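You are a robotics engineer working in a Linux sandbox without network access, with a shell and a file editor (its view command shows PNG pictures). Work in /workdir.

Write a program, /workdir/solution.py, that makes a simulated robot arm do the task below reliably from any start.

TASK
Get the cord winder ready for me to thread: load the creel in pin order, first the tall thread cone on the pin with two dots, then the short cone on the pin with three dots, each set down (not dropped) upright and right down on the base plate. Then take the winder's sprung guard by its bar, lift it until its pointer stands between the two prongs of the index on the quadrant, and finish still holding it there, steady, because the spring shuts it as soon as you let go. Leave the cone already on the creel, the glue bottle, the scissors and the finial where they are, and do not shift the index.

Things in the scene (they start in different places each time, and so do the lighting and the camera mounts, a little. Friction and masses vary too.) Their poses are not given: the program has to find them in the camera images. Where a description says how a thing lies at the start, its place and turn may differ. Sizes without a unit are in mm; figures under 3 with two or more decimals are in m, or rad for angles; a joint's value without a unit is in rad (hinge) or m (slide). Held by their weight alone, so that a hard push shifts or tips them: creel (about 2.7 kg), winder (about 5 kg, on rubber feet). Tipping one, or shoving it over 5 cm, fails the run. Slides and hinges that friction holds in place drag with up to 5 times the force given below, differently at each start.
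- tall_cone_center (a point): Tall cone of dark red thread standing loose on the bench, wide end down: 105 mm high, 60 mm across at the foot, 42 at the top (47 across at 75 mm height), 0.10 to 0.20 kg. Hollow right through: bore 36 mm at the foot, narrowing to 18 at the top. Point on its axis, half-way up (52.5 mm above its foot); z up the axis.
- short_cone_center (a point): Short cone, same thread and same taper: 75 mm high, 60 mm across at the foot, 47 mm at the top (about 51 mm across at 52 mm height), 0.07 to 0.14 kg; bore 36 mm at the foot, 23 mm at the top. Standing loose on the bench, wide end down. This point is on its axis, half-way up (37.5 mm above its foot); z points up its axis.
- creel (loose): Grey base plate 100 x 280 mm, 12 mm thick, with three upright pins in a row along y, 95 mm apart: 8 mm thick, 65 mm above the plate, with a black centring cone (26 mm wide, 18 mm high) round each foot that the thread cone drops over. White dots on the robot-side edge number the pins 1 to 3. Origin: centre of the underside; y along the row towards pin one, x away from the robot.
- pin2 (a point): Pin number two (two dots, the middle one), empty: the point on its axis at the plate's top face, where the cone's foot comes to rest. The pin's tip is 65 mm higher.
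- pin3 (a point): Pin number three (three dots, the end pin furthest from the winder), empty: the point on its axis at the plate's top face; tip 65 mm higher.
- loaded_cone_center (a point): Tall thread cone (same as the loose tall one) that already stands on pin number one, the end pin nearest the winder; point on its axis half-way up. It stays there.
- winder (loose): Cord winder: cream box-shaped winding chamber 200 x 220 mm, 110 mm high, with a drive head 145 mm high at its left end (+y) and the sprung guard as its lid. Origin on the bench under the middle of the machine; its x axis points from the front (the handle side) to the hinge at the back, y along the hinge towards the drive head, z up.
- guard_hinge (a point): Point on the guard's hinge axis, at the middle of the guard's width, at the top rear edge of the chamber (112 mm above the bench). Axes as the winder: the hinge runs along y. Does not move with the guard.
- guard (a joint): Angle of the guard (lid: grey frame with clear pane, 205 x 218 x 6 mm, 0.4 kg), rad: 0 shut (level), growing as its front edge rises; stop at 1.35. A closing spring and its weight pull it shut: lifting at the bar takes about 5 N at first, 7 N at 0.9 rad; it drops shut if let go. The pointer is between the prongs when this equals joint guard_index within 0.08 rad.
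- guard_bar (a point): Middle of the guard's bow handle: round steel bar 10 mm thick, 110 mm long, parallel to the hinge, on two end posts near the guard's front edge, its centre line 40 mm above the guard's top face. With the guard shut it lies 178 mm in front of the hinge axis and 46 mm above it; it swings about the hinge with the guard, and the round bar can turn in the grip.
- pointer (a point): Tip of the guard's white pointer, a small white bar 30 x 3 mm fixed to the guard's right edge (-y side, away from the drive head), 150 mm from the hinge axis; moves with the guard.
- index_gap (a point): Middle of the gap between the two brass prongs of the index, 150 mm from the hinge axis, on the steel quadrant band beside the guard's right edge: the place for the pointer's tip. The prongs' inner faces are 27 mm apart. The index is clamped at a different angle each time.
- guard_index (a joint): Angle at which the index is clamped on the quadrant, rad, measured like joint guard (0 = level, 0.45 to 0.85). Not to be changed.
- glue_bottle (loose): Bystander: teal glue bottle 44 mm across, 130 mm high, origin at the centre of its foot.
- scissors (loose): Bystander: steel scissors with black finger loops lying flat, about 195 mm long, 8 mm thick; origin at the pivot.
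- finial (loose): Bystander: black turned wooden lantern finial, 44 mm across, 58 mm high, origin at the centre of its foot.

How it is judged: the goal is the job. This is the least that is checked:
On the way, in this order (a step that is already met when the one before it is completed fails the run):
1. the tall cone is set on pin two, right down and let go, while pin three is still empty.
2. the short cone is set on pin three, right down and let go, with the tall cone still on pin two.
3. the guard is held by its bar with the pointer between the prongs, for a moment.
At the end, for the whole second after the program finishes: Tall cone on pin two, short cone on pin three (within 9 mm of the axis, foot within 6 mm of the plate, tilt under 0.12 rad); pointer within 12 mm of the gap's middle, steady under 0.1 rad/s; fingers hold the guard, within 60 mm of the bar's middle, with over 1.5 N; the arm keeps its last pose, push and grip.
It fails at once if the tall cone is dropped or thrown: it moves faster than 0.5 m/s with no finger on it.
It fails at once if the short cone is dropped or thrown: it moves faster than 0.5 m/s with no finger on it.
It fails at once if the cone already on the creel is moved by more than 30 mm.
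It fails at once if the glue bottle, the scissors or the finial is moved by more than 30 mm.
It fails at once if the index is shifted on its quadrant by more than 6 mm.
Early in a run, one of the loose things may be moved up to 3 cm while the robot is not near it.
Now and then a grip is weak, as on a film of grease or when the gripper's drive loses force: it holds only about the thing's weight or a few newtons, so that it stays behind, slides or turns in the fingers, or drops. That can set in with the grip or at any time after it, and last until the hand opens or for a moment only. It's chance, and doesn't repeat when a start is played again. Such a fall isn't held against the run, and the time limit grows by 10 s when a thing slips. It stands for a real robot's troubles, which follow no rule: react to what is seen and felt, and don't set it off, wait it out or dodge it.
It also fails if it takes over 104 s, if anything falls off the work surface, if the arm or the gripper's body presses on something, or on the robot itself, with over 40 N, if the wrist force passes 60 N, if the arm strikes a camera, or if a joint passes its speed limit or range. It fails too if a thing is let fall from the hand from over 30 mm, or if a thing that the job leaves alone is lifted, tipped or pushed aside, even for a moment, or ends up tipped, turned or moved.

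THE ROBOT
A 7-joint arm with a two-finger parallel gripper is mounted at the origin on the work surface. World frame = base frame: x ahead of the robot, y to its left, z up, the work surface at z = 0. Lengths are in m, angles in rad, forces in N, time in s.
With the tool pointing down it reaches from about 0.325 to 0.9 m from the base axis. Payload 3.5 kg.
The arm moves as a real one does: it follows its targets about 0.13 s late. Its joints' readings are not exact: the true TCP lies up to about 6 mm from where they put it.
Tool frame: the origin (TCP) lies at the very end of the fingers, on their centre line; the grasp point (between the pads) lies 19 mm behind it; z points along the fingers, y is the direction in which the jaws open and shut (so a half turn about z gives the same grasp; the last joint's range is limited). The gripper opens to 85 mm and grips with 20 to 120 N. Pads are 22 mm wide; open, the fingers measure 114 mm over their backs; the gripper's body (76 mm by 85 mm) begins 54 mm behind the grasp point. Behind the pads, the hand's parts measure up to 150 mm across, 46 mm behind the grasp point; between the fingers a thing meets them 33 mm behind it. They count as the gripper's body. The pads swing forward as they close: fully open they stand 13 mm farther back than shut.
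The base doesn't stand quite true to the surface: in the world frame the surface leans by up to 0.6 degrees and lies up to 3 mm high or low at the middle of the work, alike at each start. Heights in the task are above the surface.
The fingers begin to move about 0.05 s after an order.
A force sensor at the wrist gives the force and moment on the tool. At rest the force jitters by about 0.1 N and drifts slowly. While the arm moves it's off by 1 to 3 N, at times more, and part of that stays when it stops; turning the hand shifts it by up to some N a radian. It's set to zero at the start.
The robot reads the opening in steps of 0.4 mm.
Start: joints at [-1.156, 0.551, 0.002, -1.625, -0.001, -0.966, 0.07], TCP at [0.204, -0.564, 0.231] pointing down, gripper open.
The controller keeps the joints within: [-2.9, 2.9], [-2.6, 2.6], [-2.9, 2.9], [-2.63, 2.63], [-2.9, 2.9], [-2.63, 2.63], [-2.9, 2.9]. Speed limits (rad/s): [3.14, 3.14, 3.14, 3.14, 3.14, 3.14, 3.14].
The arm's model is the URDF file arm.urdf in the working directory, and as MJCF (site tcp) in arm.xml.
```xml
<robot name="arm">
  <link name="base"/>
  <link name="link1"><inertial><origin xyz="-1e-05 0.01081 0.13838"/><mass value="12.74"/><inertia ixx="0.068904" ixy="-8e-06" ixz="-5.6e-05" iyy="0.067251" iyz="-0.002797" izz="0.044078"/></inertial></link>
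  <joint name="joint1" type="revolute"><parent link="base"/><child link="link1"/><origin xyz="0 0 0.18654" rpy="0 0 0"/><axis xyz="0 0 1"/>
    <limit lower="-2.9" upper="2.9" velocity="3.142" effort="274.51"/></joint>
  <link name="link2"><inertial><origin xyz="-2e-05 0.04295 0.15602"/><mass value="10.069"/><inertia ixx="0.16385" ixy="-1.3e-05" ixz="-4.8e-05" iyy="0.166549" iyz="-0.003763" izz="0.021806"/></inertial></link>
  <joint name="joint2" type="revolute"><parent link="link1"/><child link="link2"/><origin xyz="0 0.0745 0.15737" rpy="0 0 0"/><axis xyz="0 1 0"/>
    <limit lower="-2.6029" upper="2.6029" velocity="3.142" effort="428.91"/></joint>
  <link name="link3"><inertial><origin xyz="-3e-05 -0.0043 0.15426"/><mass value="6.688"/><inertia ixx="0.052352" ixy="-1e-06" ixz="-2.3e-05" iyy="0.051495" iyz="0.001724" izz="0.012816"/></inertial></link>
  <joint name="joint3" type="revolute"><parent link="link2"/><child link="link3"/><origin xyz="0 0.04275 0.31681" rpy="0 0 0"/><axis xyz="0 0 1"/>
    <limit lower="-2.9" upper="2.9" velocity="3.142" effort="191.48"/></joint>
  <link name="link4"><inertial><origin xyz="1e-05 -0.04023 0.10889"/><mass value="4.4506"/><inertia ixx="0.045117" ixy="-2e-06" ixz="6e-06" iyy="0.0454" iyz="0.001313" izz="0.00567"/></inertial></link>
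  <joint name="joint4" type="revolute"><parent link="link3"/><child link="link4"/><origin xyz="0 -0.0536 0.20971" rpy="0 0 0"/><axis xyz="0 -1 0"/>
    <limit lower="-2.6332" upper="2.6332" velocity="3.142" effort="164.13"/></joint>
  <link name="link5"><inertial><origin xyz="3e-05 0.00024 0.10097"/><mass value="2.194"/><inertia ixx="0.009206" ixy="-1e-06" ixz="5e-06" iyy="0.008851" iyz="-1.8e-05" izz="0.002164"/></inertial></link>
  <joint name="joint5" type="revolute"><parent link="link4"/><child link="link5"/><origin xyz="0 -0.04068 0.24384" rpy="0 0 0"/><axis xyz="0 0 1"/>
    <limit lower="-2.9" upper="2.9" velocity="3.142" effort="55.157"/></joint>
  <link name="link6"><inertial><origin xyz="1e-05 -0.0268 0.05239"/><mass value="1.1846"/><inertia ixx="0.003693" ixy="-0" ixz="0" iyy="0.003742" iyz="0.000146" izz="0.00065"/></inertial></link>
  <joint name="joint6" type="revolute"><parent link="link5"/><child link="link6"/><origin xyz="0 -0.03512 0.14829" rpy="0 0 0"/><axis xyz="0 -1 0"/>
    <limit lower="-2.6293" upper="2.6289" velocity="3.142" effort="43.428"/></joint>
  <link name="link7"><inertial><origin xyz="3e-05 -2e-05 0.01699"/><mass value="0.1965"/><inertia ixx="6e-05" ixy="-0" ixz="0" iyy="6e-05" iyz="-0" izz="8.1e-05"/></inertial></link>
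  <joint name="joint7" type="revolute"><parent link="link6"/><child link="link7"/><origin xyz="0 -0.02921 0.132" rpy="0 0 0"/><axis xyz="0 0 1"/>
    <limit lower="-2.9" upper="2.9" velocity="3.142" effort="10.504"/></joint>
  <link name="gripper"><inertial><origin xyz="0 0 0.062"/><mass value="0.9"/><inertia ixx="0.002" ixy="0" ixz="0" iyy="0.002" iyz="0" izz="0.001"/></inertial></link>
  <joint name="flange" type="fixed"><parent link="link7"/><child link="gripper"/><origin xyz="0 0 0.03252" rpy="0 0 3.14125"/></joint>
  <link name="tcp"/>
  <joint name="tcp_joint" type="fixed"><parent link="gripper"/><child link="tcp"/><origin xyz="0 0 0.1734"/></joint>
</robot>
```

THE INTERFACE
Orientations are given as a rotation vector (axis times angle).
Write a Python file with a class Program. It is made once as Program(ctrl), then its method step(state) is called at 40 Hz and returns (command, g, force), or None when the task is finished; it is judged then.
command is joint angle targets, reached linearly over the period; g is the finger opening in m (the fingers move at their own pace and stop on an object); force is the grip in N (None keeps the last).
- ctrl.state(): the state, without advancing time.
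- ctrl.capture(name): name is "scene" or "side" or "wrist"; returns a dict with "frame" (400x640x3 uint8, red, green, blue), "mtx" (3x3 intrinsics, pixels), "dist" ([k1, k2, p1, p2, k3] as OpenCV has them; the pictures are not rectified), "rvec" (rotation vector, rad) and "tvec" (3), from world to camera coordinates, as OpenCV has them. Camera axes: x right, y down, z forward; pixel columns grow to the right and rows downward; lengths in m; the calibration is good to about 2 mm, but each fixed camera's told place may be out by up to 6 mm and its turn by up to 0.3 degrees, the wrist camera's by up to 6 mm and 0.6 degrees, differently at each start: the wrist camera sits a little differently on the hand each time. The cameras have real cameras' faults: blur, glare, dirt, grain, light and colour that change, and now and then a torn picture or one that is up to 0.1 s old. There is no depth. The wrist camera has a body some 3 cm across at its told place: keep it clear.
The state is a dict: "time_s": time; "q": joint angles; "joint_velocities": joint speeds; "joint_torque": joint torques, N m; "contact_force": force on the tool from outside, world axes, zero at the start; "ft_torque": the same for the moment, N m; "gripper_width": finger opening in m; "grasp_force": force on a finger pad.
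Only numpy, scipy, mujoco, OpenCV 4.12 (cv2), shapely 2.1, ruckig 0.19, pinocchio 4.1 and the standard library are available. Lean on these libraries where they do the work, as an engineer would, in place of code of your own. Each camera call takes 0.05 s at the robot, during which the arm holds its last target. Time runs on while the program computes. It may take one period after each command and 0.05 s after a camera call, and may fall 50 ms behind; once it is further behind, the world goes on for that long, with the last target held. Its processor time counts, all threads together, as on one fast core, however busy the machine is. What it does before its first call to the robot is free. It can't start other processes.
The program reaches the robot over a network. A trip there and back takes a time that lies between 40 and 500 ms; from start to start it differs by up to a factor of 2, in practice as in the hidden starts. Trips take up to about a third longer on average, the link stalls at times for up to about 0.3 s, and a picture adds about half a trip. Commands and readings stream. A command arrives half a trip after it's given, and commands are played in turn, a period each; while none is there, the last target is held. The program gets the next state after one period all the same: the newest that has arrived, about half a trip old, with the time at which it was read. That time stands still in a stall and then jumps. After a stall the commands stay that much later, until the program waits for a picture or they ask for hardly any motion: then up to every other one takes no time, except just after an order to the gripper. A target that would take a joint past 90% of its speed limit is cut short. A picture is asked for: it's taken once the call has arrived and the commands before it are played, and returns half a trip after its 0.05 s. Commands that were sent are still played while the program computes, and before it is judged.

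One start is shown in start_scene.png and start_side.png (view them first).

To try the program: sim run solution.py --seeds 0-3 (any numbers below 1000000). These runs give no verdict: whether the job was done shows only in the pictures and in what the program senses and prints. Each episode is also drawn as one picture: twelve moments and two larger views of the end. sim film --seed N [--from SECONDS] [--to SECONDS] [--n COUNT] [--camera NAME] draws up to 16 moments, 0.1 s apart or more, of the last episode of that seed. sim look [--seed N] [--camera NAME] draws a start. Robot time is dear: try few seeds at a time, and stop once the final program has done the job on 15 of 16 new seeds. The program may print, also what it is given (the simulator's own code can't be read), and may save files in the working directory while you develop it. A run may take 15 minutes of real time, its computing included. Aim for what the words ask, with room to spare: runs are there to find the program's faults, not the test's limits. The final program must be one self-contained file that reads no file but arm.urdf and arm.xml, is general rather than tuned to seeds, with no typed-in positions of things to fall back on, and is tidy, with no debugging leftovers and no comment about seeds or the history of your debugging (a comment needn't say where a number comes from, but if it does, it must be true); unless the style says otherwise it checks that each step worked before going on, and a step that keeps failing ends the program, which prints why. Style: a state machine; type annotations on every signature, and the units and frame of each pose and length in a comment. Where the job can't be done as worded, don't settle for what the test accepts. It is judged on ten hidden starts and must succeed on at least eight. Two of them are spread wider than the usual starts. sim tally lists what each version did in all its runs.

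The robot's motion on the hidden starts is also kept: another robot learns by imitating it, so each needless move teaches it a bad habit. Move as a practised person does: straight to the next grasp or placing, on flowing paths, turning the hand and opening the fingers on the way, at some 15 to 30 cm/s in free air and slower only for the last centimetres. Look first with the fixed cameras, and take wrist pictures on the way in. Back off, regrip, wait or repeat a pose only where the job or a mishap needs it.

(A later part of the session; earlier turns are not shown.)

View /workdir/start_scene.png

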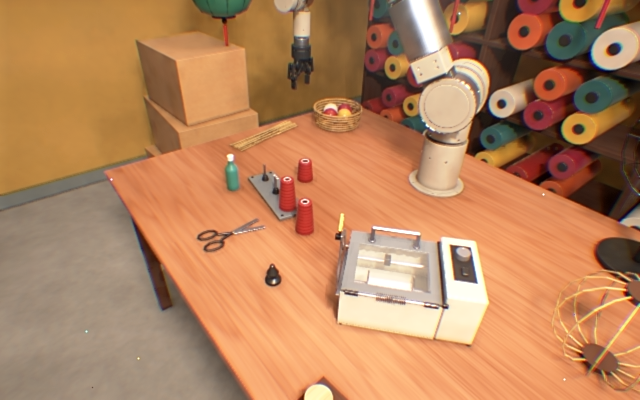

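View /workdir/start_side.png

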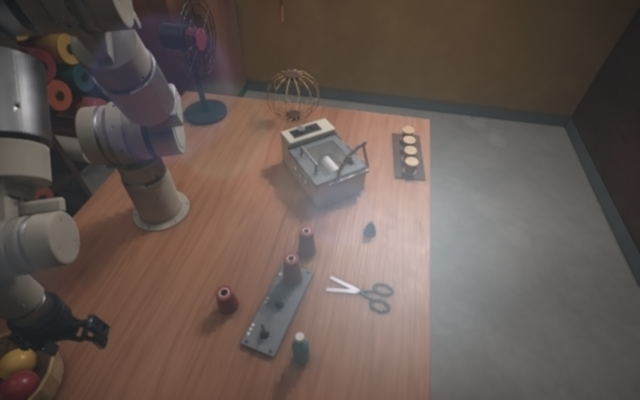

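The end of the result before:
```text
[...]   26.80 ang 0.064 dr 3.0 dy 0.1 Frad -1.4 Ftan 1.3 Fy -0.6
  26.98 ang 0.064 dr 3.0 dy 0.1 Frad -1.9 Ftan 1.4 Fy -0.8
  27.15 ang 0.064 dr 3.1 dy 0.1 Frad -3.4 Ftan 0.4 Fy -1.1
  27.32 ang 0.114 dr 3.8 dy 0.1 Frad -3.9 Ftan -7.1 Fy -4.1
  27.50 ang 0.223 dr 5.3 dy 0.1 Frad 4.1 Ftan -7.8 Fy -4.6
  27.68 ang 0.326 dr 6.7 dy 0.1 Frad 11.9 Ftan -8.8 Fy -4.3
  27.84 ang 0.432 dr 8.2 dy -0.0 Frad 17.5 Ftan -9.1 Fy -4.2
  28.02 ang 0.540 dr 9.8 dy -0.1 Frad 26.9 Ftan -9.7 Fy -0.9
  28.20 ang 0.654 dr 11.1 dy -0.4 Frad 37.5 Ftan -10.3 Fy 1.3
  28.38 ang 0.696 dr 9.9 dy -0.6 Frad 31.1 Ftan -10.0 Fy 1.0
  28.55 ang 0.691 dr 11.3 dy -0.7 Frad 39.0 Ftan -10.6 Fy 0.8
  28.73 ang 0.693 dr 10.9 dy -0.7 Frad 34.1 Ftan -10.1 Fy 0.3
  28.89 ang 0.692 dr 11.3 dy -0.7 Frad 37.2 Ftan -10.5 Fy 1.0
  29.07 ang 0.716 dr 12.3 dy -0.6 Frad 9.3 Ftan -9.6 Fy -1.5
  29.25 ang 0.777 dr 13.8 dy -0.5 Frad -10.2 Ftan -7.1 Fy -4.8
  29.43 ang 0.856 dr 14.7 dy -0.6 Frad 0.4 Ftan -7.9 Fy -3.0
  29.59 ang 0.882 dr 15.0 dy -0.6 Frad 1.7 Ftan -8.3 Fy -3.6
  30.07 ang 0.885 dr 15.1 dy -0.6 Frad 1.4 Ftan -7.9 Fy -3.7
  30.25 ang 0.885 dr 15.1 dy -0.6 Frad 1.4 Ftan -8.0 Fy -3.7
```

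```bash
cd /workdir && sed -i 's/^STRAIN = 22.0/STRAIN = 19.0/' solution.py && cp solution.py dev/v10_dev.py && sed -i '/# DEV$/d' solution.py && awk 'length>100{print FILENAME":"FNR": "length": "$0}' solution.py; python -m pyflakes solution.py 2>&1 | head; python - <<'E'
import ast,re
s=open('/workdir/solution.py').read();t=ast.parse(s)
for n in ast.walk(t):
    if isinstance(n,ast.FunctionDef):
        if n.returns is None or any(a.annotation is None and a.arg!='self' for a in n.args.args): print('ann',n.name)
        if not ast.get_docstring(n): print('nodoc',n.name,n.lineno, end='; ')
names=[n.name for n in ast.walk(t) if isinstance(n,(ast.FunctionDef,ast.ClassDef))]+[x.id for n in t.body if isinstance(n,ast.Assign) for tt in n.targets for x in ast.walk(tt) if isinstance(x,ast.Name)]+[a.asname or a.name for n in t.body if isinstance(n,(ast.Import,ast.ImportFrom)) for a in n.names]
print()
print([n for n in names if len(re.findall(r'\b'+n+r'\b',s))<2])
E
```

```text
solution.py:165: 102:                                                (top, self.top, self.bore, eye[2] > self.height * MM)):
solution.py:272: 105:         flanks((0, 0, 0), (0, 0, 80), 22, 22, eye, 5), flanks((0, 0, 112), (0, 0, 130), 10, 10, eye, 5)])
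solution.py:295: 103:         self.hand: tuple[Pose, list[Box]] | None = None  # tool pose, and its boxes that block the view
solution.py:461: 101:     inner = [feet + UP * height * h + side * s for h in (0.05, 0.35, 0.65, 0.9) for s in (-0.6, 0.6)]
solution.py:479: 105:     fits = [v.fit(model, v.search(model, pose, 0.012, 0.003, blur=1.0), ROUGH, (3, 2, 2)) for v in views]
solution.py:494: 106:         score = sum(v.support(placed(v.edges_seen(winder_edges, middle)[::3], Pose.level((0, 0, 0), yaw)),
solution.py:700: 103:     return max((t for t, m in zip(trials, middles) if np.linalg.norm(known - m, axis=1).min() > 0.045),
solution.py:816: 101:     leans = Slerp((0, 1), Rotation.from_matrix([pointing_down(e.yaw).T @ e.r for e in (start, end)]))
solution.py:833: 101:         away = np.array([[np.linalg.norm((t.p - e.p)[:2]) for e in (start, end)] for t in path[::2]])
solution.py:844: 103:     """Joint targets (rad), one per tick, at speed (m/s): slower in bends, landing (m/s) at the end."""
solution.py:849: 101:     allowed = np.minimum(np.sqrt(CORNERING / (bend + 1e-6)), landing + 4.0 * to_go).clip(0.02, speed)
solution.py:1011: 103:         """A test for a force over limit (N) that is neither there now nor just the sensor's offset."""
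solution.py:1063: 103:         doubt = (0.005, 0.005, 0.008, 0.1, 0.1, 0) if shifted else (0.005, 0.005, 0.002, 0.04, 0.04, 0)
solution.py:1123: 105:                        self.scene.obstacles(but=self.loose), UP * (0.03 if self.loose.upright else 0.08))
solution.py:1195: 105:         yield from self.follow(curve(self.target, corners, goal, (0, straight)), NEAR_SPEED, 0.02, ended)
solution.py:1231: 104:         places += [(lean, self.cone.height * MM * f) for lean in (0.0, -0.3) for f in (0.45, 0.7, 0.25)]
solution.py:1235: 101:             tool = Pose(spot + z * PAD_BACK, np.stack([np.cross(side * jaws, z), side * jaws, z], 1))
solution.py:1237: 103:             girth = np.interp(height / MM, (0, self.cone.height), (self.cone.foot, self.cone.top)) * MM
solution.py:1340: 107:             grasp = max(alike, key=lambda g: min(self.room_at(g), 0.014) / 0.1 + np.trace(g.r.T @ hover.r))
solution.py:1351: 103:         self.pick_height = grasp.p[2] if loose.pose.p[2] < self.scene.creel.pose.p[2] + 0.006 else None
solution.py:1395: 106:         seat = self.seat(self.pin, Pose(self.pin, turn(UP * wrap(yaw - self.target.yaw)) @ self.target.r))
solution.py:1416: 102:         """After a mishap: look with all three cameras for where and how the cone has come to rest."""
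solution.py:1422: 114:         if self.loose.upright and wrist.shows(self.cone.edges, self.loose.pose) and self.loose.refit(wrist, 0.65):
solution.py:1428: 101:             pose, support = find_fallen(self.fixed_views(), self.wrist_view(), self.scene, self.cone)
nodoc unit 76; nodoc wrap 80; nodoc polyline 99; nodoc rectangle 108; nodoc circle 112; nodoc never 907; nodoc yaw 51; nodoc to_parent 54; nodoc to_local 57; nodoc __matmul__ 64; nodoc inverse 67; nodoc edges 161; nodoc __init__ 292; nodoc in_frame 327; nodoc balls 603; nodoc upright 607; nodoc things 634; nodoc obstacles 638; nodoc __init__ 724; nodoc tool 728; nodoc __init__ 914; nodoc step 936; nodoc run 940; nodoc cone_lost 1015; nodoc bar_lost 1018; nodoc fixed_views 1023; nodoc order 1072; nodoc slipped 1370; nodoc next_job 1410; nodoc guard_slipped 1494; nodoc stopped 1153; nodoc landed 1186; nodoc ended 1190; 
['Program', '__matmul__', 'annotations']
```

```bash
cd /workdir && python - <<'E'
import sys;sys.path.insert(0,'dev')
from ed import Ed
e=Ed()
R=e.r
R('''        for centre, outer, bore, faces_eye in (((0, 0, 0), self.foot, 18, eye[2] < 0),
                                               (top, self.top, self.bore, eye[2] > self.height * MM)):
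''','''        ends = (((0, 0, 0), self.foot, 18, eye[2] < 0),
                (top, self.top, self.bore, eye[2] > self.height * MM))
        for centre, outer, bore, faces_eye in ends:
''')
R('''    def edges(self, eye: Array) -> Array:
''','''    def edges(self, eye: Array) -> Array:
        """Its edges as seen from eye (m, in its own frame)."""
''')
R('''        flanks((0, 0, 0), (0, 0, 80), 22, 22, eye, 5), flanks((0, 0, 112)''','''        flanks((0, 0, 0), (0, 0, 80), 22, 22, eye, 5),
        flanks((0, 0, 112)''')
R('''        self.hand: tuple[Pose, list[Box]] | None = None  # tool pose, and its boxes that block the view
''','''        # For a wrist picture: the tool's pose, and the boxes (tool frame) that block the view.
        self.hand: tuple[Pose, list[Box]] | None = None
''')
R('''    inner = [feet + UP * height * h + side * s for h in (0.05, 0.35, 0.65, 0.9) for s in (-0.6, 0.6)]
''','''    inner = [feet + UP * height * h + side * s
             for h in (0.05, 0.35, 0.65, 0.9) for s in (-0.6, 0.6)]
''')
R('''blur=1.0), ROUGH, (3, 2, 2)) for v in views]''','''blur=1.0), ROUGH, (3, 2, 2))
            for v in views]''')
R('''        near = spots[np.abs(bearing - yaw) < 1.25]
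        middle = Pose.level(near.mean(0), yaw)
        score = sum(v.support(placed(v.edges_seen(winder_edges, middle)[::3], Pose.level((0, 0, 0), yaw)),
                              near, 2.5) for v in views)
''','''        near = spots[np.abs(bearing - yaw) < 1.45]
        middle, origin = Pose.level(near.mean(0), yaw), Pose.level((0, 0, 0), yaw)
        score = sum(v.support(placed(v.edges_seen(winder_edges, middle)[::3], origin), near, 2.5)
                    for v in views)
''')
R('''    return max((t for t, m in zip(trials, middles) if np.linalg.norm(known - m, axis=1).min() > 0.045),
               key=lambda t: t[1])
''','''    apart = [np.linalg.norm(known - middle, axis=1).min() > 0.045 for middle in middles]
    return max(itertools.compress(trials, apart), key=lambda t: t[1])
''')
R('''    leans = Slerp((0, 1), Rotation.from_matrix([pointing_down(e.yaw).T @ e.r for e in (start, end)]))
''','''    leans = Slerp((0, 1), Rotation.from_matrix([pointing_down(e.yaw).T @ e.r
                                                for e in (start, end)]))
''')
R('''        away = np.array([[np.linalg.norm((t.p - e.p)[:2]) for e in (start, end)] for t in path[::2]])
''','''        away = np.linalg.norm([[(t.p - e.p)[:2] for e in (start, end)] for t in path[::2]], axis=2)
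''')
R('''"""Joint targets (rad), one per tick, at speed (m/s): slower in bends, landing (m/s) at the end."""''','''"""Joint targets (rad) tick by tick: at speed (m/s), slower in bends, landing (m/s) at last."""''')
R('''    allowed = np.minimum(np.sqrt(CORNERING / (bend + 1e-6)), landing + 4.0 * to_go).clip(0.02, speed)
    seconds = np.maximum(lengths / allowed, np.abs(np.diff(q, axis=0)).max(1) / JOINT_SPEED)
''','''    allowed = np.minimum(np.sqrt(CORNERING / (bend + 1e-6)), landing + 4.0 * to_go)
    seconds = np.maximum(lengths / allowed.clip(0.02, speed),
                         np.abs(np.diff(q, axis=0)).max(1) / JOINT_SPEED)
''')
R('''"""A test for a force over limit (N) that is neither there now nor just the sensor's offset."""''','''"""A test for a force over limit (N) that is neither there now nor the sensor's offset."""''')
R('''        doubt = (0.005, 0.005, 0.008, 0.1, 0.1, 0) if shifted else (0.005, 0.005, 0.002, 0.04, 0.04, 0)
''','''        along, lean = (0.008, 0.1) if shifted else (0.002, 0.04)  # m, rad
        doubt = (0.005, 0.005, along, lean, lean, 0)
''')
R('''        return transit(self.target, goal, self.boxes(self.width),
                       self.scene.obstacles(but=self.loose), UP * (0.03 if self.loose.upright else 0.08))
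''','''        lift = UP * (0.03 if self.loose.upright else 0.08)  # m
        return transit(self.target, goal, self.boxes(self.width),
                       self.scene.obstacles(but=self.loose), lift)
''')
R('''        yield from self.follow(curve(self.target, corners, goal, (0, straight)), NEAR_SPEED, 0.02, ended)
''','''        path = curve(self.target, corners, goal, (0, straight))
        yield from self.follow(path, NEAR_SPEED, 0.02, ended)
''')
R('''        places = [(lean, self.cone.height * MM - 0.02) for lean in (0.8, 0.6, 1.0, 0.45)]
        places += [(lean, self.cone.height * MM * f) for lean in (0.0, -0.3) for f in (0.45, 0.7, 0.25)]
''','''        cone, length = self.cone, self.cone.height * MM
        places = [(lean, length - 0.02) for lean in (0.8, 0.6, 1.0, 0.45)]  # rad, m from its foot
        places += [(lean, length * f) for lean in (0.0, -0.3) for f in (0.45, 0.7, 0.25)]
''')
R('''            tool = Pose(spot + z * PAD_BACK, np.stack([np.cross(side * jaws, z), side * jaws, z], 1))
''','''            y = side * jaws
            tool = Pose(spot + z * PAD_BACK, np.stack([np.cross(y, z), y, z], 1))
''')
R('''np.interp(height / MM, (0, self.cone.height), (self.cone.foot, self.cone.top)) * MM''','''np.interp(height, (0, length), (cone.foot, cone.top)) * MM''')
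R('''            grasp = max(alike, key=lambda g: min(self.room_at(g), 0.014) / 0.1 + np.trace(g.r.T @ hover.r))
''','''            grasp = max(alike, key=lambda g: (min(self.room_at(g), 0.014) / 0.1
                                              + np.trace(g.r.T @ hover.r)))
''')
R('''        self.pick_height = grasp.p[2] if loose.pose.p[2] < self.scene.creel.pose.p[2] + 0.006 else None
''','''        on_bench = loose.pose.p[2] < self.scene.creel.pose.p[2] + 0.006
        self.pick_height = grasp.p[2] if on_bench else None
''')
R('''        seat = self.seat(self.pin, Pose(self.pin, turn(UP * wrap(yaw - self.target.yaw)) @ self.target.r))
''','''        turned = turn(UP * wrap(yaw - self.target.yaw)) @ self.target.r
        seat = self.seat(self.pin, Pose(self.pin, turned))
''')
R('''"""After a mishap: look with all three cameras for where and how the cone has come to rest."""''','''"""After a mishap: look with all cameras for where and how the cone has come to rest."""''')
R('''        wrist = self.wrist_view()
        if self.loose.upright and wrist.shows(self.cone.edges, self.loose.pose) and self.loose.refit(wrist, 0.65):
''','''        wrist, loose = self.wrist_view(), self.loose
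        if loose.upright and wrist.shows(loose.model, loose.pose) and loose.refit(wrist, 0.65):
''')
R('''            pose, support = find_fallen(self.fixed_views(), self.wrist_view(), self.scene, self.cone)
''','''            fixed, wrist = self.fixed_views(), self.wrist_view()
            pose, support = find_fallen(fixed, wrist, self.scene, self.cone)
''')
def doc(sig,text,n=1):
    ind=' '*(len(sig)-len(sig.lstrip())+4)
    R(sig+'\n',sig+'\n'+ind+'"""'+text+'"""\n')
doc('def wrap(angle: float | Array) -> float | Array:','The angle (rad) brought into -pi to pi.')
doc('def polyline(*corners: Sequence[float], step: float = 8.0) -> Array:','Straight edges through corners (mm), sampled every step (mm).')
doc('def rectangle(x0: float, x1: float, y0: float, y1: float, z: float, step: float = 8.0) -> Array:','A level rectangle at height z, all in mm.')
doc('def circle(centre: Sequence[float], radius: float, n: int) -> Array:','A level circle (mm) in n samples.')
doc('    def yaw(self) -> float:',"Heading (rad) of the x axis about the parent's z.")
doc('    def to_parent(self, points: Array) -> Array:','Points (m) of this frame in the parent frame.')
doc('    def to_local(self, points: Array) -> Array:','Points (m) of the parent frame in this frame.')
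doc('    def balls(self) -> Array:','Its balls (m) in the world frame.')
doc('    def obstacles(self, but: Thing | None = None) -> Array:','Balls (m, world frame) over all that the hand must keep clear of.')
doc('    def tool(self, q: Array) -> Pose:','The tool frame in the world at joint angles q (rad).')
doc('    def next_job(self) -> Step:','Tick off the cone that is now on its pin.')
doc('    def guard_slipped(self) -> Moves:','The guard has dropped shut: open the fingers for another try.')
R('''        self.camera = camera or told_camera(shot)
''','''        self.camera = camera or told_camera(shot)  # in the world frame
''')
R('''    rectangle(-106.5, 97.5, -108.5, 108.5, 118),     # frame
    rectangle(-61, 71.5, -83, 83, 118)])          # pane''','''    rectangle(-106.5, 97.5, -108.5, 108.5, 118),  # frame
    rectangle(-61, 71.5, -83, 83, 118)])          # pane''')
R('''RATE = 40.0        # Hz
PAD_BACK = 0.019   # m from the TCP back to the grasp point
FREE_SPEED = 0.28  # m/s
NEAR_SPEED = 0.16  # m/s, on the way in to a grasp or a pin
''','''RATE = 40.0          # Hz
PAD_BACK = 0.019     # m from the TCP back to the grasp point
FREE_SPEED = 0.28    # m/s
NEAR_SPEED = 0.16    # m/s, on the way in to a grasp or a pin
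''')
R('''JOINT_SPEED = 1.4  # rad/s
CORNERING = 1.0    # m/s^2''','''JOINT_SPEED = 1.4    # rad/s
CORNERING = 1.0      # m/s^2''')
R('''        self.bar_shift = np.zeros(3)
        higher''','''        self.bar_shift = np.zeros(3)
        higher''')
R('''            return self.failed("the pointer is off the middle of the gap", Step.LIFT_GUARD)
''','''            return self.failed("the pointer is off the middle of the gap", Step.LIFT_GUARD)
        print(f"The guard is seen at {guard:.2f} rad, the index at {self.index:.2f} rad.")
''')
R('''edge models to pictures: roughly in the fixed cameras, then finely in the wrist camera.
''','''edge models to pictures: roughly in the fixed cameras, then finely in the wrist camera.
The tool frame has its origin at the fingertips, z along the fingers and y across the jaws.
''')
e.w()
E
awk 'length>100{print FNR": "length": "$0}' solution.py; grep -nE "DEV|seed|print\(" solution.py; export OMP_NUM_THREADS=1 OPENBLAS_NUM_THREADS=1; python dev/dry.py 0 1 2 3 4 5 6 7 8 9 10 11 2>&1 | tail -30; python dev/dry2.py -1 | tail -4
```

```text
970:                print(f"{self.state['time_s']:5.1f} s  {step.name}")
972:            print("Done: the creel is loaded and the guard is held at the index.")
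974:            print(f"Stopped in {step.name}: {reason}.")
978:        print(f"         {what}")
1574:        print(f"The guard is seen at {guard:.2f} rad, the index at {self.index:.2f} rad.")
  2.6 s  GRASP_CONE
  3.4 s  CARRY
  5.2 s  SET_DOWN
  6.4 s  REACH_CONE
  8.3 s  GRASP_CONE
  9.0 s  CARRY
 11.0 s  SET_DOWN
 12.2 s  REACH_BAR
 14.8 s  GRASP_BAR
 15.8 s  LIFT_GUARD
 17.6 s  CHECK_POINTER
The guard is seen at 0.70 rad, the index at 0.70 rad.
Done: the creel is loaded and the guard is held at the index.
ticks 715 vmax [0.56 0.52 0.   0.8  0.   0.76 0.84] amax [1.92 2.4  0.   3.04 0.   2.56 2.56] slow [1.76 0.03 0.03 0.03 0.07 0.05 0.04 0.03 0.05]
  0.0 s  SURVEY
  0.0 s  REACH_CONE
  2.0 s  GRASP_CONE
  2.8 s  CARRY
  4.5 s  SET_DOWN
  5.8 s  REACH_CONE
  7.6 s  GRASP_CONE
  8.4 s  CARRY
 10.7 s  SET_DOWN
 11.9 s  REACH_BAR
 14.8 s  GRASP_BAR
 15.8 s  LIFT_GUARD
 17.5 s  CHECK_POINTER
The guard is seen at 0.70 rad, the index at 0.70 rad.
Done: the creel is loaded and the guard is held at the index.
ticks 713 vmax [0.6  0.56 0.   0.4  0.   0.72 1.16] amax [2.24 2.08 0.   1.92 0.   2.4  3.84] slow [1.9  0.03 0.03 0.03 0.06 0.03 0.07 0.03 0.05 0.03]
11 [ 0.34 -0.37  0.  ] 1.8 ok [] 363 q3,q5 [0.5 0.5] end [ 0. -0.] v 1.4 clear -1 cpu 0.0
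11 [ 0.44 -0.03  0.  ] -0.5 ok [1, np.True_] 748 q3,q5 [0.4 0.4] end [ 0. -0.] v 1.5 clear -11 cpu 0.3
11 [ 0.33 -0.31  0.  ] -2.1 ok [] 392 q3,q5 [0.8 0.8] end [ 0. -0.] v 1.5 clear 5 cpu 0.1
59 60
```

```bash
cd /workdir && export OMP_NUM_THREADS=1 OPENBLAS_NUM_THREADS=1; python dev/dry.py 0 1 2 3 4 5 6 7 8 9 10 11 2>&1 | grep -cE "^Done"; sim run solution.py --seeds 20-23 | tee -a data/final.txt
```

```text
12
seed 20: ran (27.7 s, 1.08 s of it while the program computed)
  peaks (forces smoothed over 0.04 s; joint_speed as a share of its limit): {'wrist_N': 16.17, 'joint_speed': 0.28}
  printed:
      0.0 s  SURVEY
      0.0 s  REACH_CONE
      4.7 s  GRASP_CONE
      6.8 s  CARRY
      8.5 s  SET_DOWN
     10.6 s  REACH_CONE
     12.5 s  GRASP_CONE
     14.1 s  CARRY
     16.1 s  SET_DOWN
     18.8 s  REACH_BAR
     21.9 s  GRASP_BAR
     23.9 s  LIFT_GUARD
     25.5 s  CHECK_POINTER
    The guard is seen at 0.65 rad, the index at 0.64 rad.
    Done: the creel is loaded and the guard is held at the index.
seed 21: ran (27.72 s, 1.36 s of it while the program computed)
  peaks (forces smoothed over 0.04 s; joint_speed as a share of its limit): {'wrist_N': 16.37, 'joint_speed': 0.32}
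  printed:
      0.0 s  SURVEY
      0.0 s  REACH_CONE
      4.7 s  GRASP_CONE
      6.5 s  CARRY
      8.8 s  SET_DOWN
     11.7 s  REACH_CONE
     13.5 s  GRASP_CONE
     15.4 s  CARRY
     17.0 s  SET_DOWN
     19.3 s  REACH_BAR
     21.9 s  GRASP_BAR
     23.8 s  LIFT_GUARD
     25.5 s  CHECK_POINTER
    The guard is seen at 0.66 rad, the index at 0.64 rad.
    Done: the creel is loaded and the guard is held at the index.
seed 22: ran (27.45 s, 0.68 s of it while the program computed)
  peaks (forces smoothed over 0.04 s; joint_speed as a share of its limit): {'wrist_N': 16.04, 'joint_speed': 0.27}
  printed:
      0.0 s  SURVEY
      0.0 s  REACH_CONE
      4.1 s  GRASP_CONE
      6.0 s  CARRY
      8.3 s  SET_DOWN
     11.0 s  REACH_CONE
     12.8 s  GRASP_CONE
     14.5 s  CARRY
     16.4 s  SET_DOWN
     19.1 s  REACH_BAR
     21.8 s  GRASP_BAR
     23.6 s  LIFT_GUARD
     25.2 s  CHECK_POINTER
    The guard is seen at 0.60 rad, the index at 0.60 rad.
    Done: the creel is loaded and the guard is held at the index.
seed 23: ran (27.57 s, 1.09 s of it while the program computed)
  peaks (forces smoothed over 0.04 s; joint_speed as a share of its limit): {'wrist_N': 17.2, 'joint_speed': 0.44}
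  printed:
      0.0 s  SURVEY
      0.0 s  REACH_CONE
      4.7 s  GRASP_CONE
      6.6 s  CARRY
      8.5 s  SET_DOWN
     11.5 s  REACH_CONE
     13.2 s  GRASP_CONE
     15.2 s  CARRY
     16.9 s  SET_DOWN
     19.3 s  REACH_BAR
     21.9 s  GRASP_BAR
     23.8 s  LIFT_GUARD
     25.2 s  CHECK_POINTER
    The guard is seen at 0.47 rad, the index at 0.46 rad.
    Done: the creel is loaded and the guard is held at the index.
seed 20 drawn, picture: /workdir/pics/film_46_20.png
seed 21 drawn, picture: /workdir/pics/film_46_21.png
seed 22 drawn, picture: /workdir/pics/film_46_22.png
seed 23 drawn, picture: /workdir/pics/film_46_23.png
4 run
```

```bash
cd /workdir && export OMP_NUM_THREADS=1 OPENBLAS_NUM_THREADS=1; sim run solution.py --seeds 24-27 | tee -a data/final.txt | grep -vE "^ +[0-9.]+ s  |printed"
```

View /workdir/pics/film_46_20.png

```text
seed 24: ran (26.62 s, 0.97 s of it while the program computed)
  peaks (forces smoothed over 0.04 s; joint_speed as a share of its limit): {'wrist_N': 12.78, 'joint_speed': 0.33}
    The guard is seen at 0.70 rad, the index at 0.70 rad.
    Done: the creel is loaded and the guard is held at the index.
seed 25: ran (28.91 s, 1.12 s of it while the program computed)
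  peaks (forces smoothed over 0.04 s; joint_speed as a share of its limit): {'wrist_N': 15.68, 'joint_speed': 0.28}
    The guard is seen at 0.61 rad, the index at 0.61 rad.
    Done: the creel is loaded and the guard is held at the index.
seed 26: ran (27.95 s, 1.05 s of it while the program computed)
  peaks (forces smoothed over 0.04 s; joint_speed as a share of its limit): {'wrist_N': 12.11, 'joint_speed': 0.34}
    The guard is seen at 0.56 rad, the index at 0.55 rad.
    Done: the creel is loaded and the guard is held at the index.
seed 27: ran (30.48 s, 1.77 s of it while the program computed)
  peaks (forces smoothed over 0.04 s; joint_speed as a share of its limit): {'wrist_N': 14.78, 'joint_speed': 0.44}
             the pointer is off the middle of the gap
    The guard is seen at 0.73 rad, the index at 0.73 rad.
    Done: the creel is loaded and the guard is held at the index.
seed 24 drawn, picture: /workdir/pics/film_50_24.png
seed 25 drawn, picture: /workdir/pics/film_50_25.png
seed 26 drawn, picture: /workdir/pics/film_50_26.png
seed 27 drawn, picture: /workdir/pics/film_50_27.png
4 run
```

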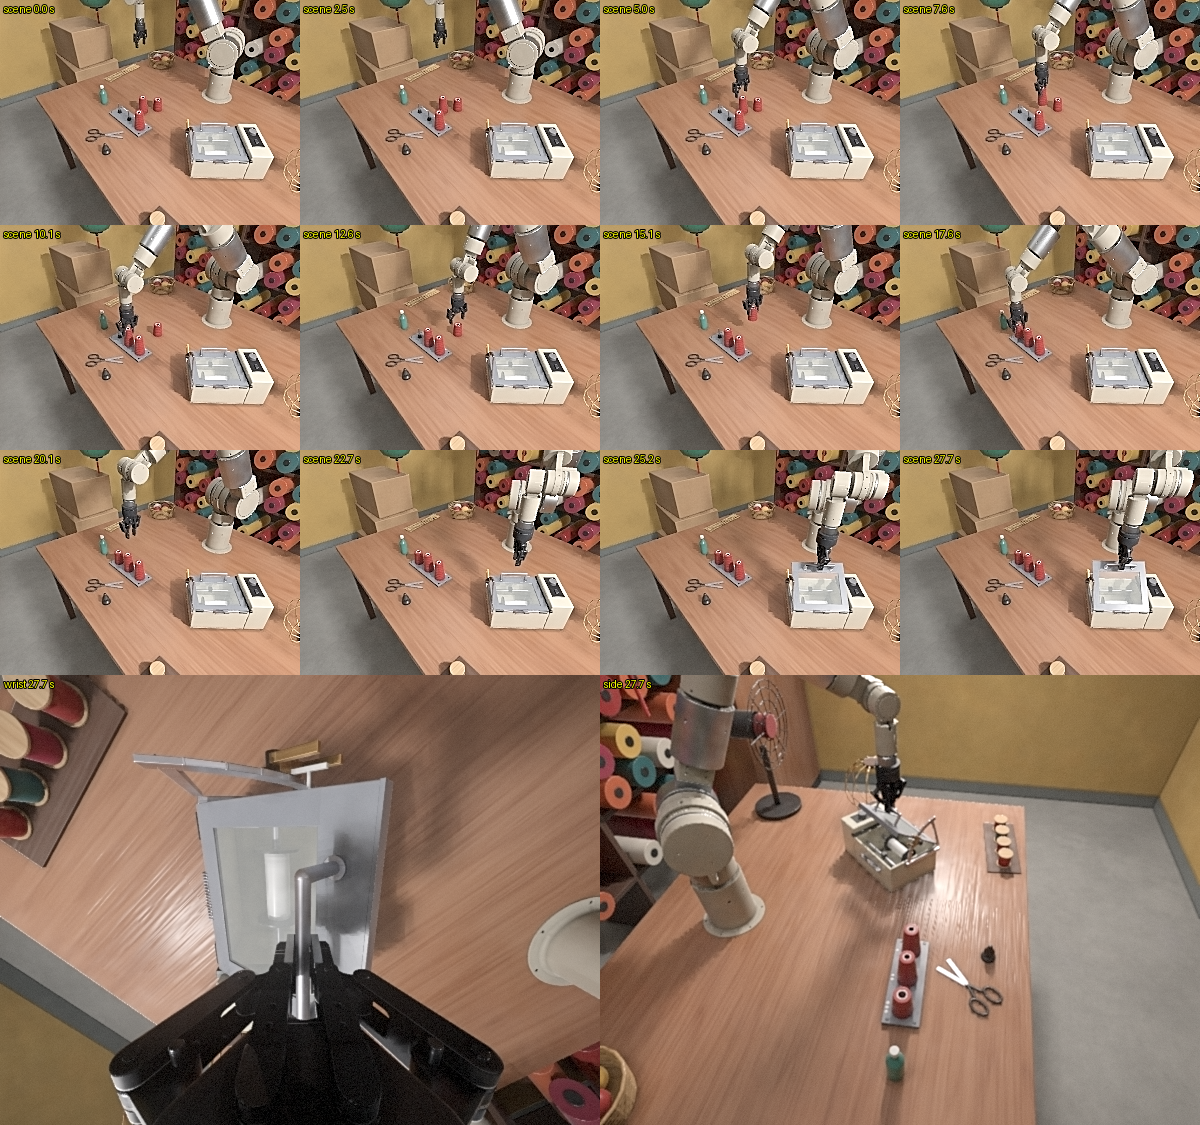

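```bash
cd /workdir && export OMP_NUM_THREADS=1 OPENBLAS_NUM_THREADS=1; sim run solution.py --seeds 28-31 | tee -a data/final.txt | grep -vE "^ +[0-9.]+ s  |printed"
```

```text
seed 28: ran (27.67 s, 1.01 s of it while the program computed)
  peaks (forces smoothed over 0.04 s; joint_speed as a share of its limit): {'wrist_N': 16.27, 'joint_speed': 0.27}
    The guard is seen at 0.56 rad, the index at 0.53 rad.
    Done: the creel is loaded and the guard is held at the index.
seed 29: ran (30.33 s, 1.52 s of it while the program computed)
  peaks (forces smoothed over 0.04 s; joint_speed as a share of its limit): {'wrist_N': 20.01, 'joint_speed': 0.33}
    The guard is seen at 0.83 rad, the index at 0.83 rad.
    Done: the creel is loaded and the guard is held at the index.
seed 30: ran (30.07 s, 1.62 s of it while the program computed)
  peaks (forces smoothed over 0.04 s; joint_speed as a share of its limit): {'wrist_N': 12.83, 'joint_speed': 0.3}
    The guard is seen at 0.51 rad, the index at 0.51 rad.
    Done: the creel is loaded and the guard is held at the index.
seed 31: ran (30.42 s, 0.93 s of it while the program computed)
  peaks (forces smoothed over 0.04 s; joint_speed as a share of its limit): {'wrist_N': 15.75, 'joint_speed': 0.31}
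    The guard is seen at 0.81 rad, the index at 0.82 rad.
    Done: the creel is loaded and the guard is held at the index.
seed 28 drawn, picture: /workdir/pics/film_54_28.png
seed 29 drawn, picture: /workdir/pics/film_54_29.png
seed 30 drawn, picture: /workdir/pics/film_54_30.png
seed 31 drawn, picture: /workdir/pics/film_54_31.png
4 run
```

```bash
cd /workdir && export OMP_NUM_THREADS=1 OPENBLAS_NUM_THREADS=1; sim run solution.py --seeds 32-35 | tee -a data/final.txt | grep -vE "^ +[0-9.]+ s  |printed"; sim tally | tail -5; python - <<'E'
import cv2,glob,numpy as np
for k,rng in enumerate((range(20,28),range(28,36))):
    ims=[]
    for s in rng:
        f=sorted(glob.glob(f'/workdir/pics/film_*_{s}.png'))[-1];im=cv2.imread(f)[675:]
        t=np.hstack([im[:,110:490],im[:,700:1100]]);cv2.putText(t,str(s),(5,30),0,1,(0,255,255),2);ims.append(t)
    cv2.imwrite(f'/workdir/pics/end{k}.png',np.vstack([np.hstack(ims[i:i+2]) for i in range(0,8,2)]))
E
```

```text
seed 32: ran (30.5 s, 1.71 s of it while the program computed)
  peaks (forces smoothed over 0.04 s; joint_speed as a share of its limit): {'wrist_N': 14.77, 'joint_speed': 0.29}
    The guard is seen at 0.70 rad, the index at 0.70 rad.
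    Done: the creel is loaded and the guard is held at the index.
seed 33: ran (31.35 s, 0.73 s of it while the program computed)
  peaks (forces smoothed over 0.04 s; joint_speed as a share of its limit): {'wrist_N': 15.16, 'joint_speed': 0.28}
             the tall cone slipped from the fingers
    The guard is seen at 0.64 rad, the index at 0.62 rad.
    Done: the creel is loaded and the guard is held at the index.
seed 34: ran (33.42 s, 1.05 s of it while the program computed)
  peaks (forces smoothed over 0.04 s; joint_speed as a share of its limit): {'wrist_N': 17.44, 'joint_speed': 0.28}
             the short cone slipped from the fingers
    The guard is seen at 0.51 rad, the index at 0.49 rad.
    Done: the creel is loaded and the guard is held at the index.
seed 35: ran (28.26 s, 1.34 s of it while the program computed)
  peaks (forces smoothed over 0.04 s; joint_speed as a share of its limit): {'wrist_N': 20.99, 'joint_speed': 0.38}
    The guard is seen at 0.73 rad, the index at 0.73 rad.
    Done: the creel is loaded and the guard is held at the index.
seed 32 drawn, picture: /workdir/pics/film_58_32.png
seed 33 drawn, picture: /workdir/pics/film_58_33.png
seed 34 drawn, picture: /workdir/pics/film_58_34.png
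seed 35 drawn, picture: /workdir/pics/film_58_35.png
4 run
version 8, dev/logged.py: 1 runs, on seeds 7; peak wrist force 24 N, highest fall 0 mm, largest shift of a thing to be left alone 0 mm
version 9, dev/logged.py: 8 runs, on seeds 12-19; peak wrist force 20 N, highest fall 0 mm, largest shift of a thing to be left alone 0 mm
version 10, dev/logged.py: 1 runs, on seeds 15; peak wrist force 27 N, highest fall 0 mm, largest shift of a thing to be left alone 1 mm
version 11, dev/logged.py: 1 runs, on seeds 16; peak wrist force 40 N, highest fall 0 mm, largest shift of a thing to be left alone 1 mm
version 12, solution.py as it stands: 16 runs, on seeds 20-35; peak wrist force 21 N, highest fall 0 mm, largest shift of a thing to be left alone 0 mm
```

View /workdir/pics/end0.png

View /workdir/pics/end1.png

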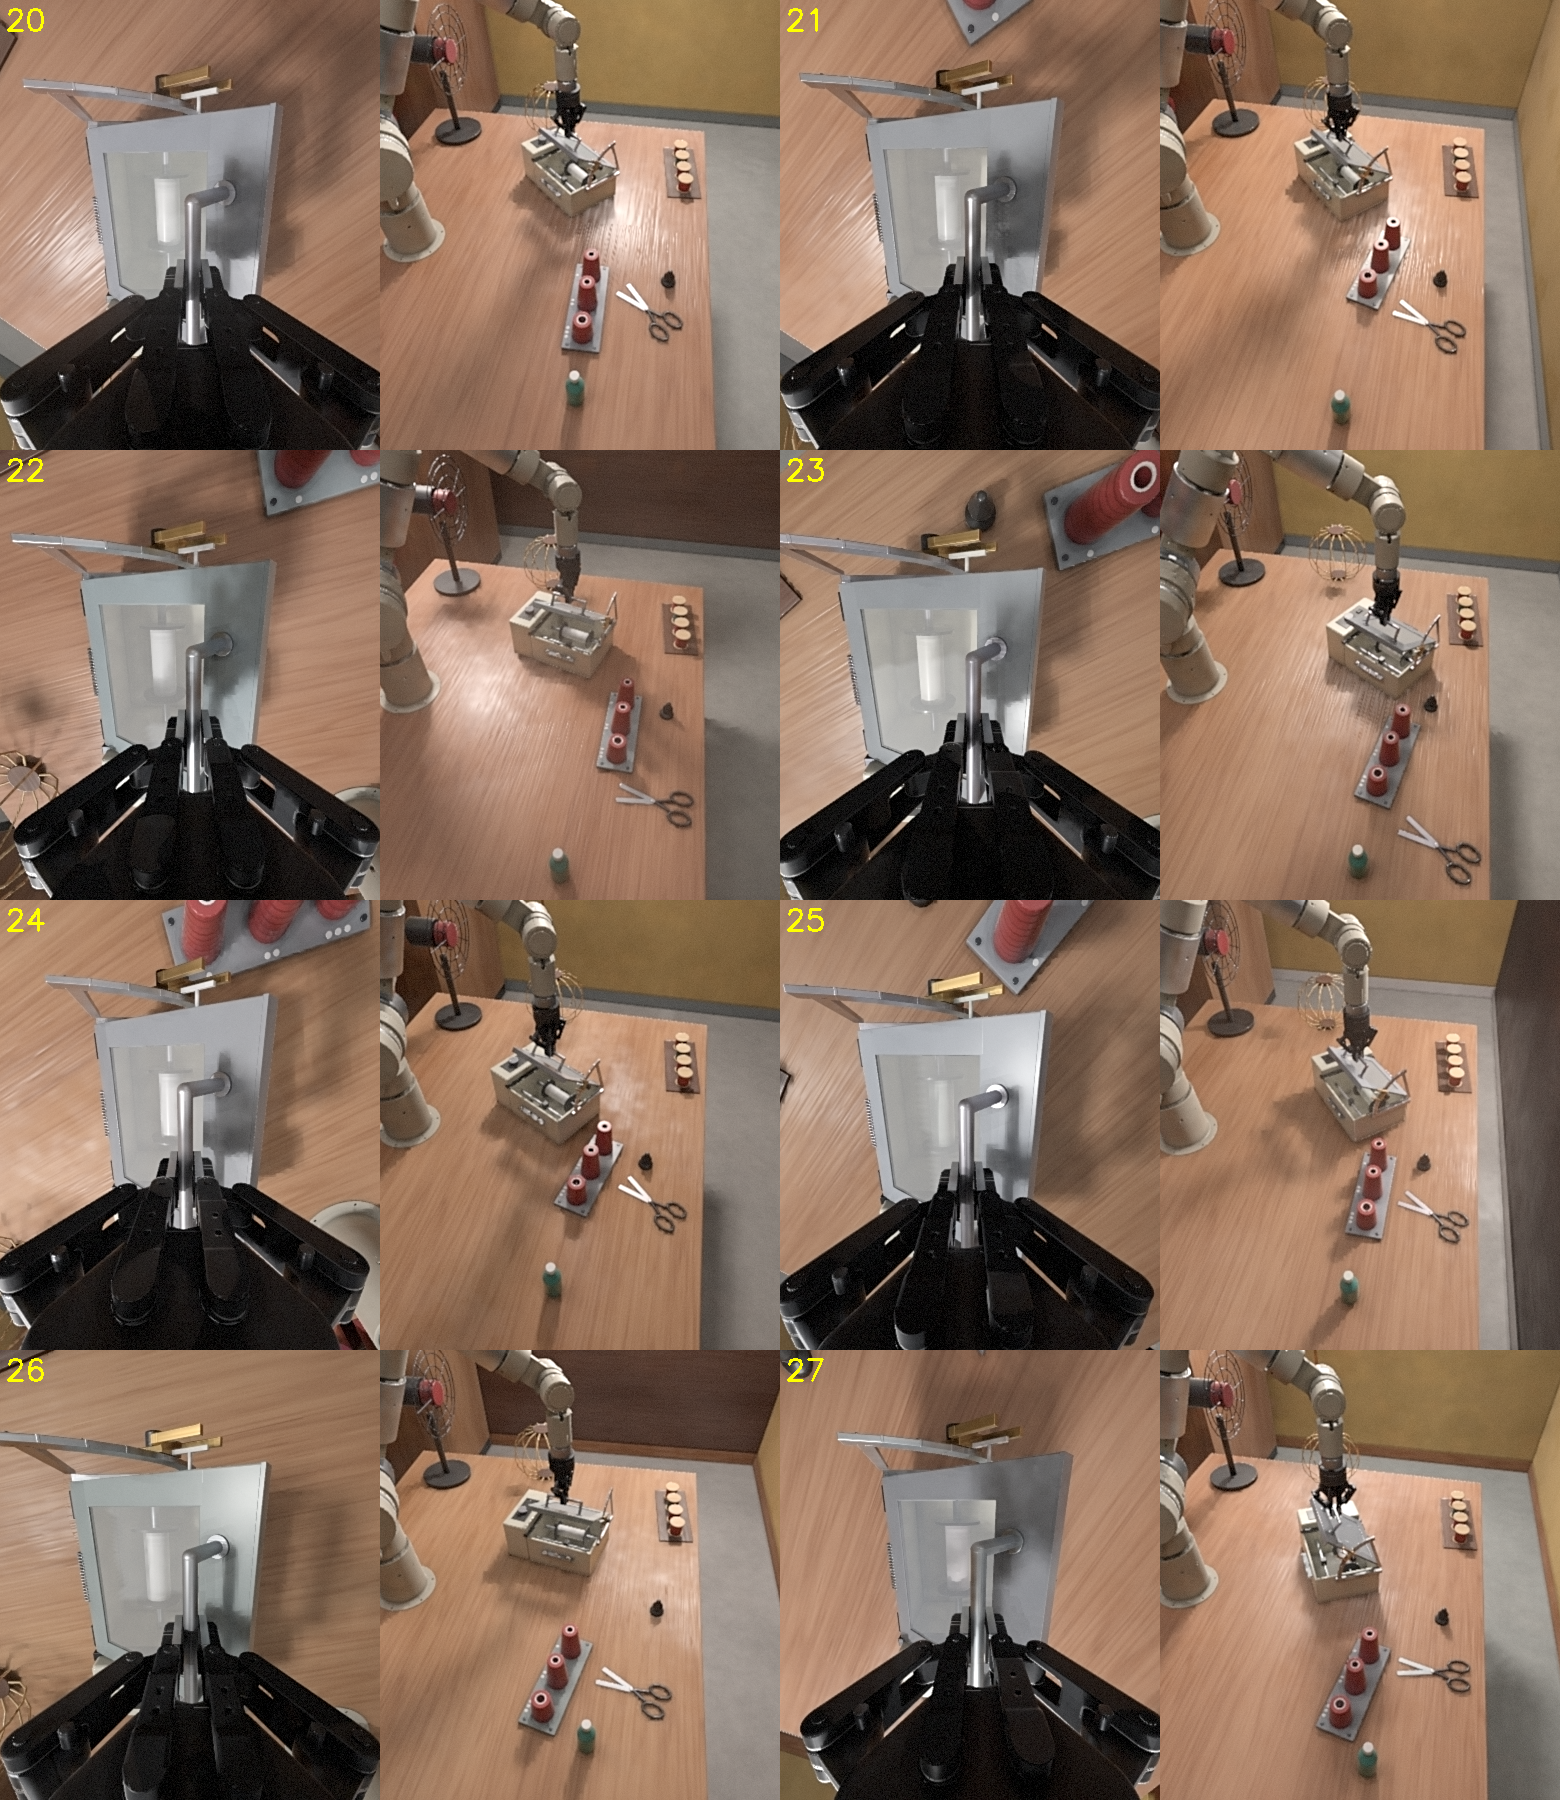

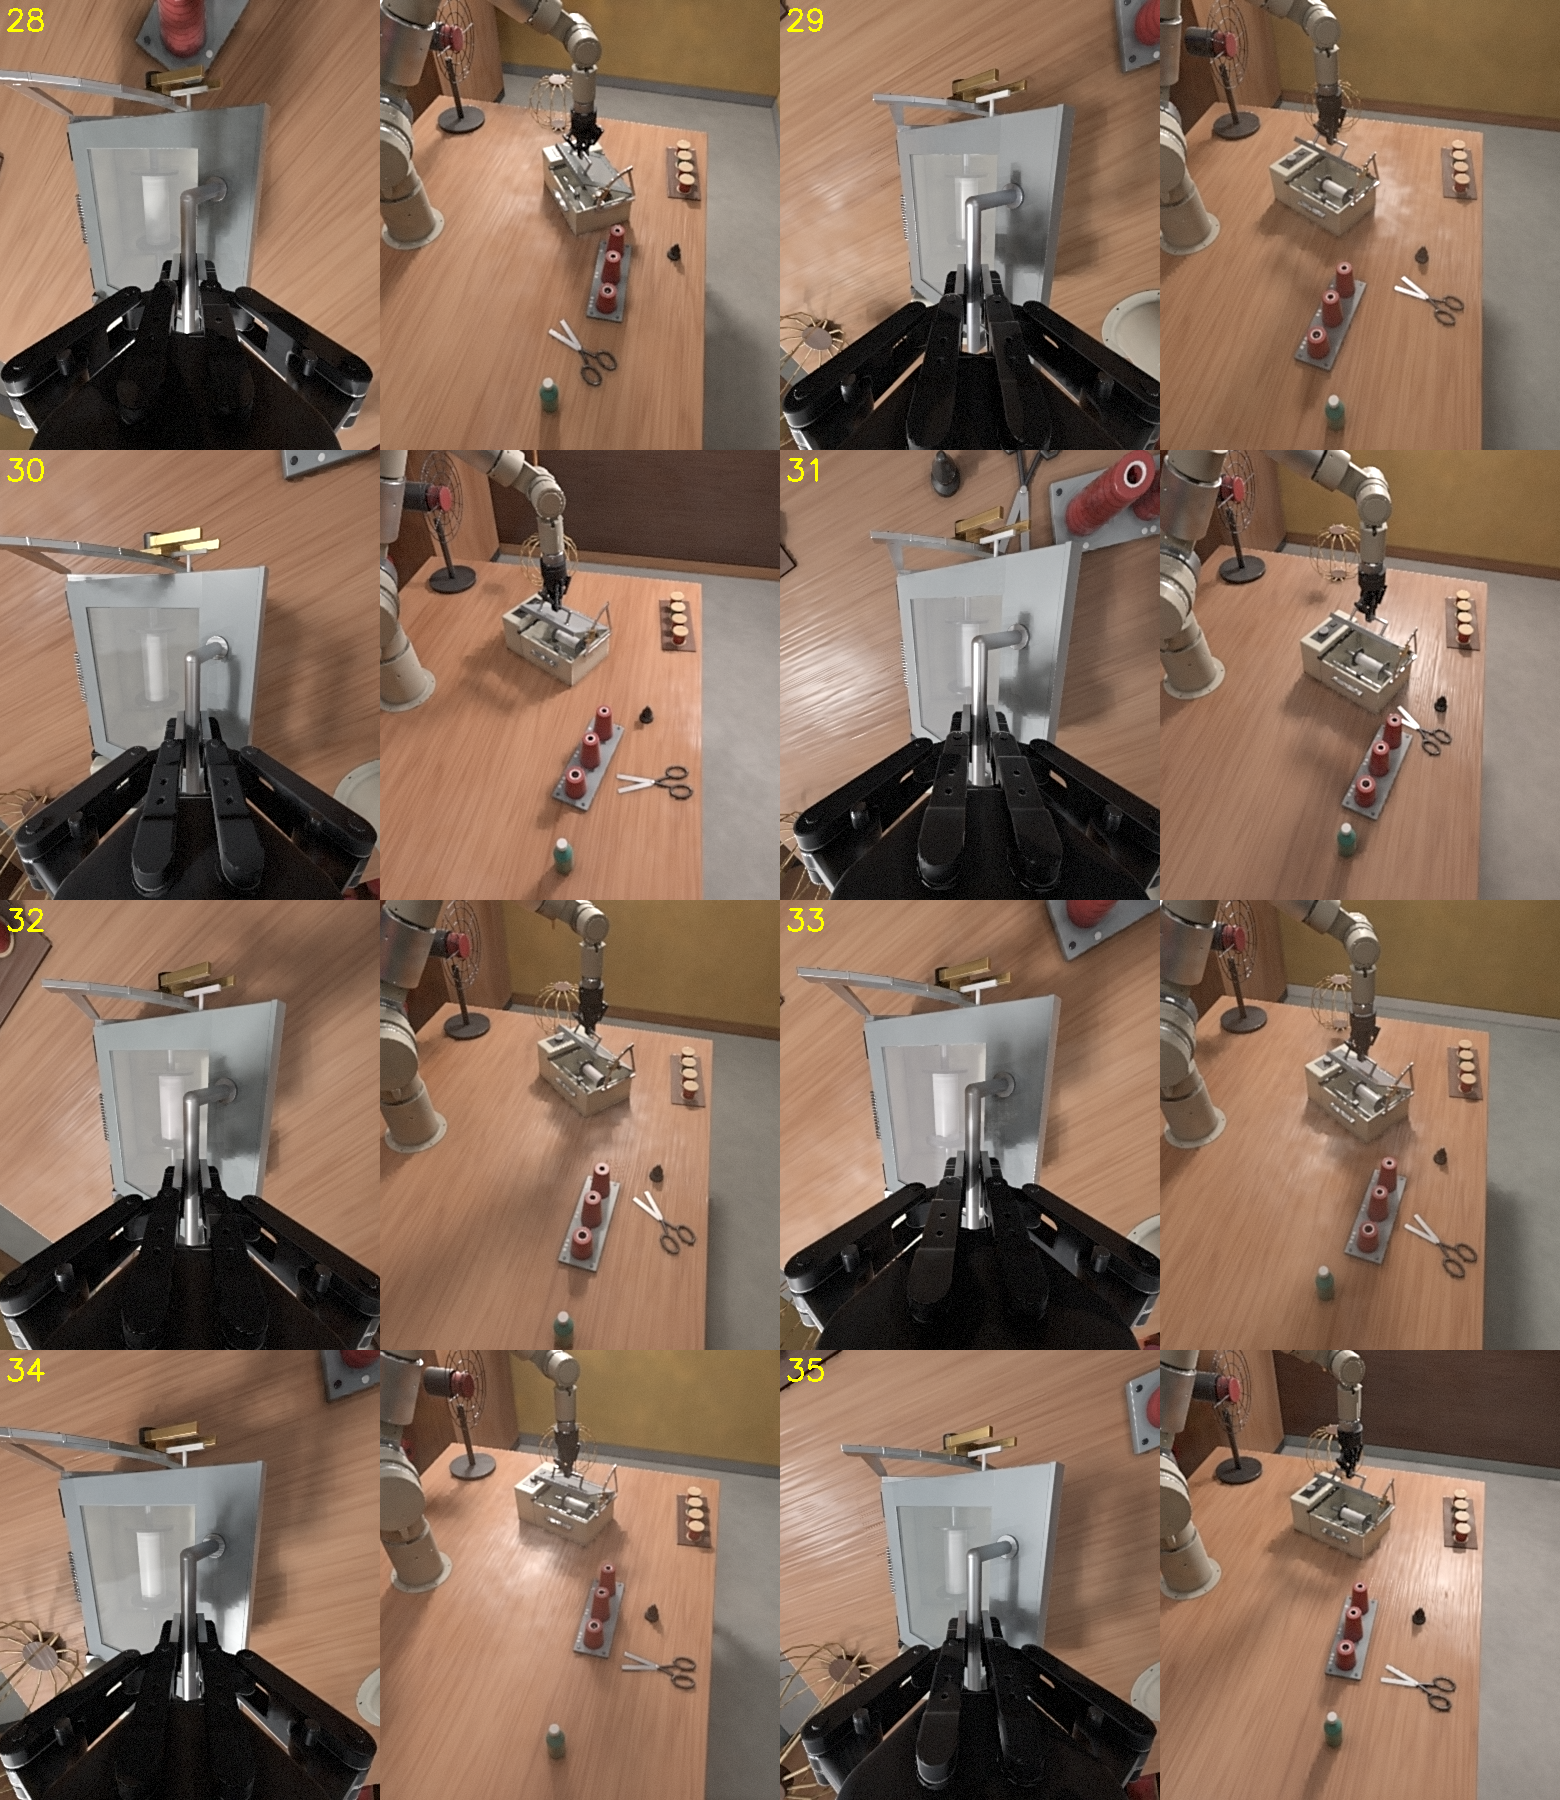

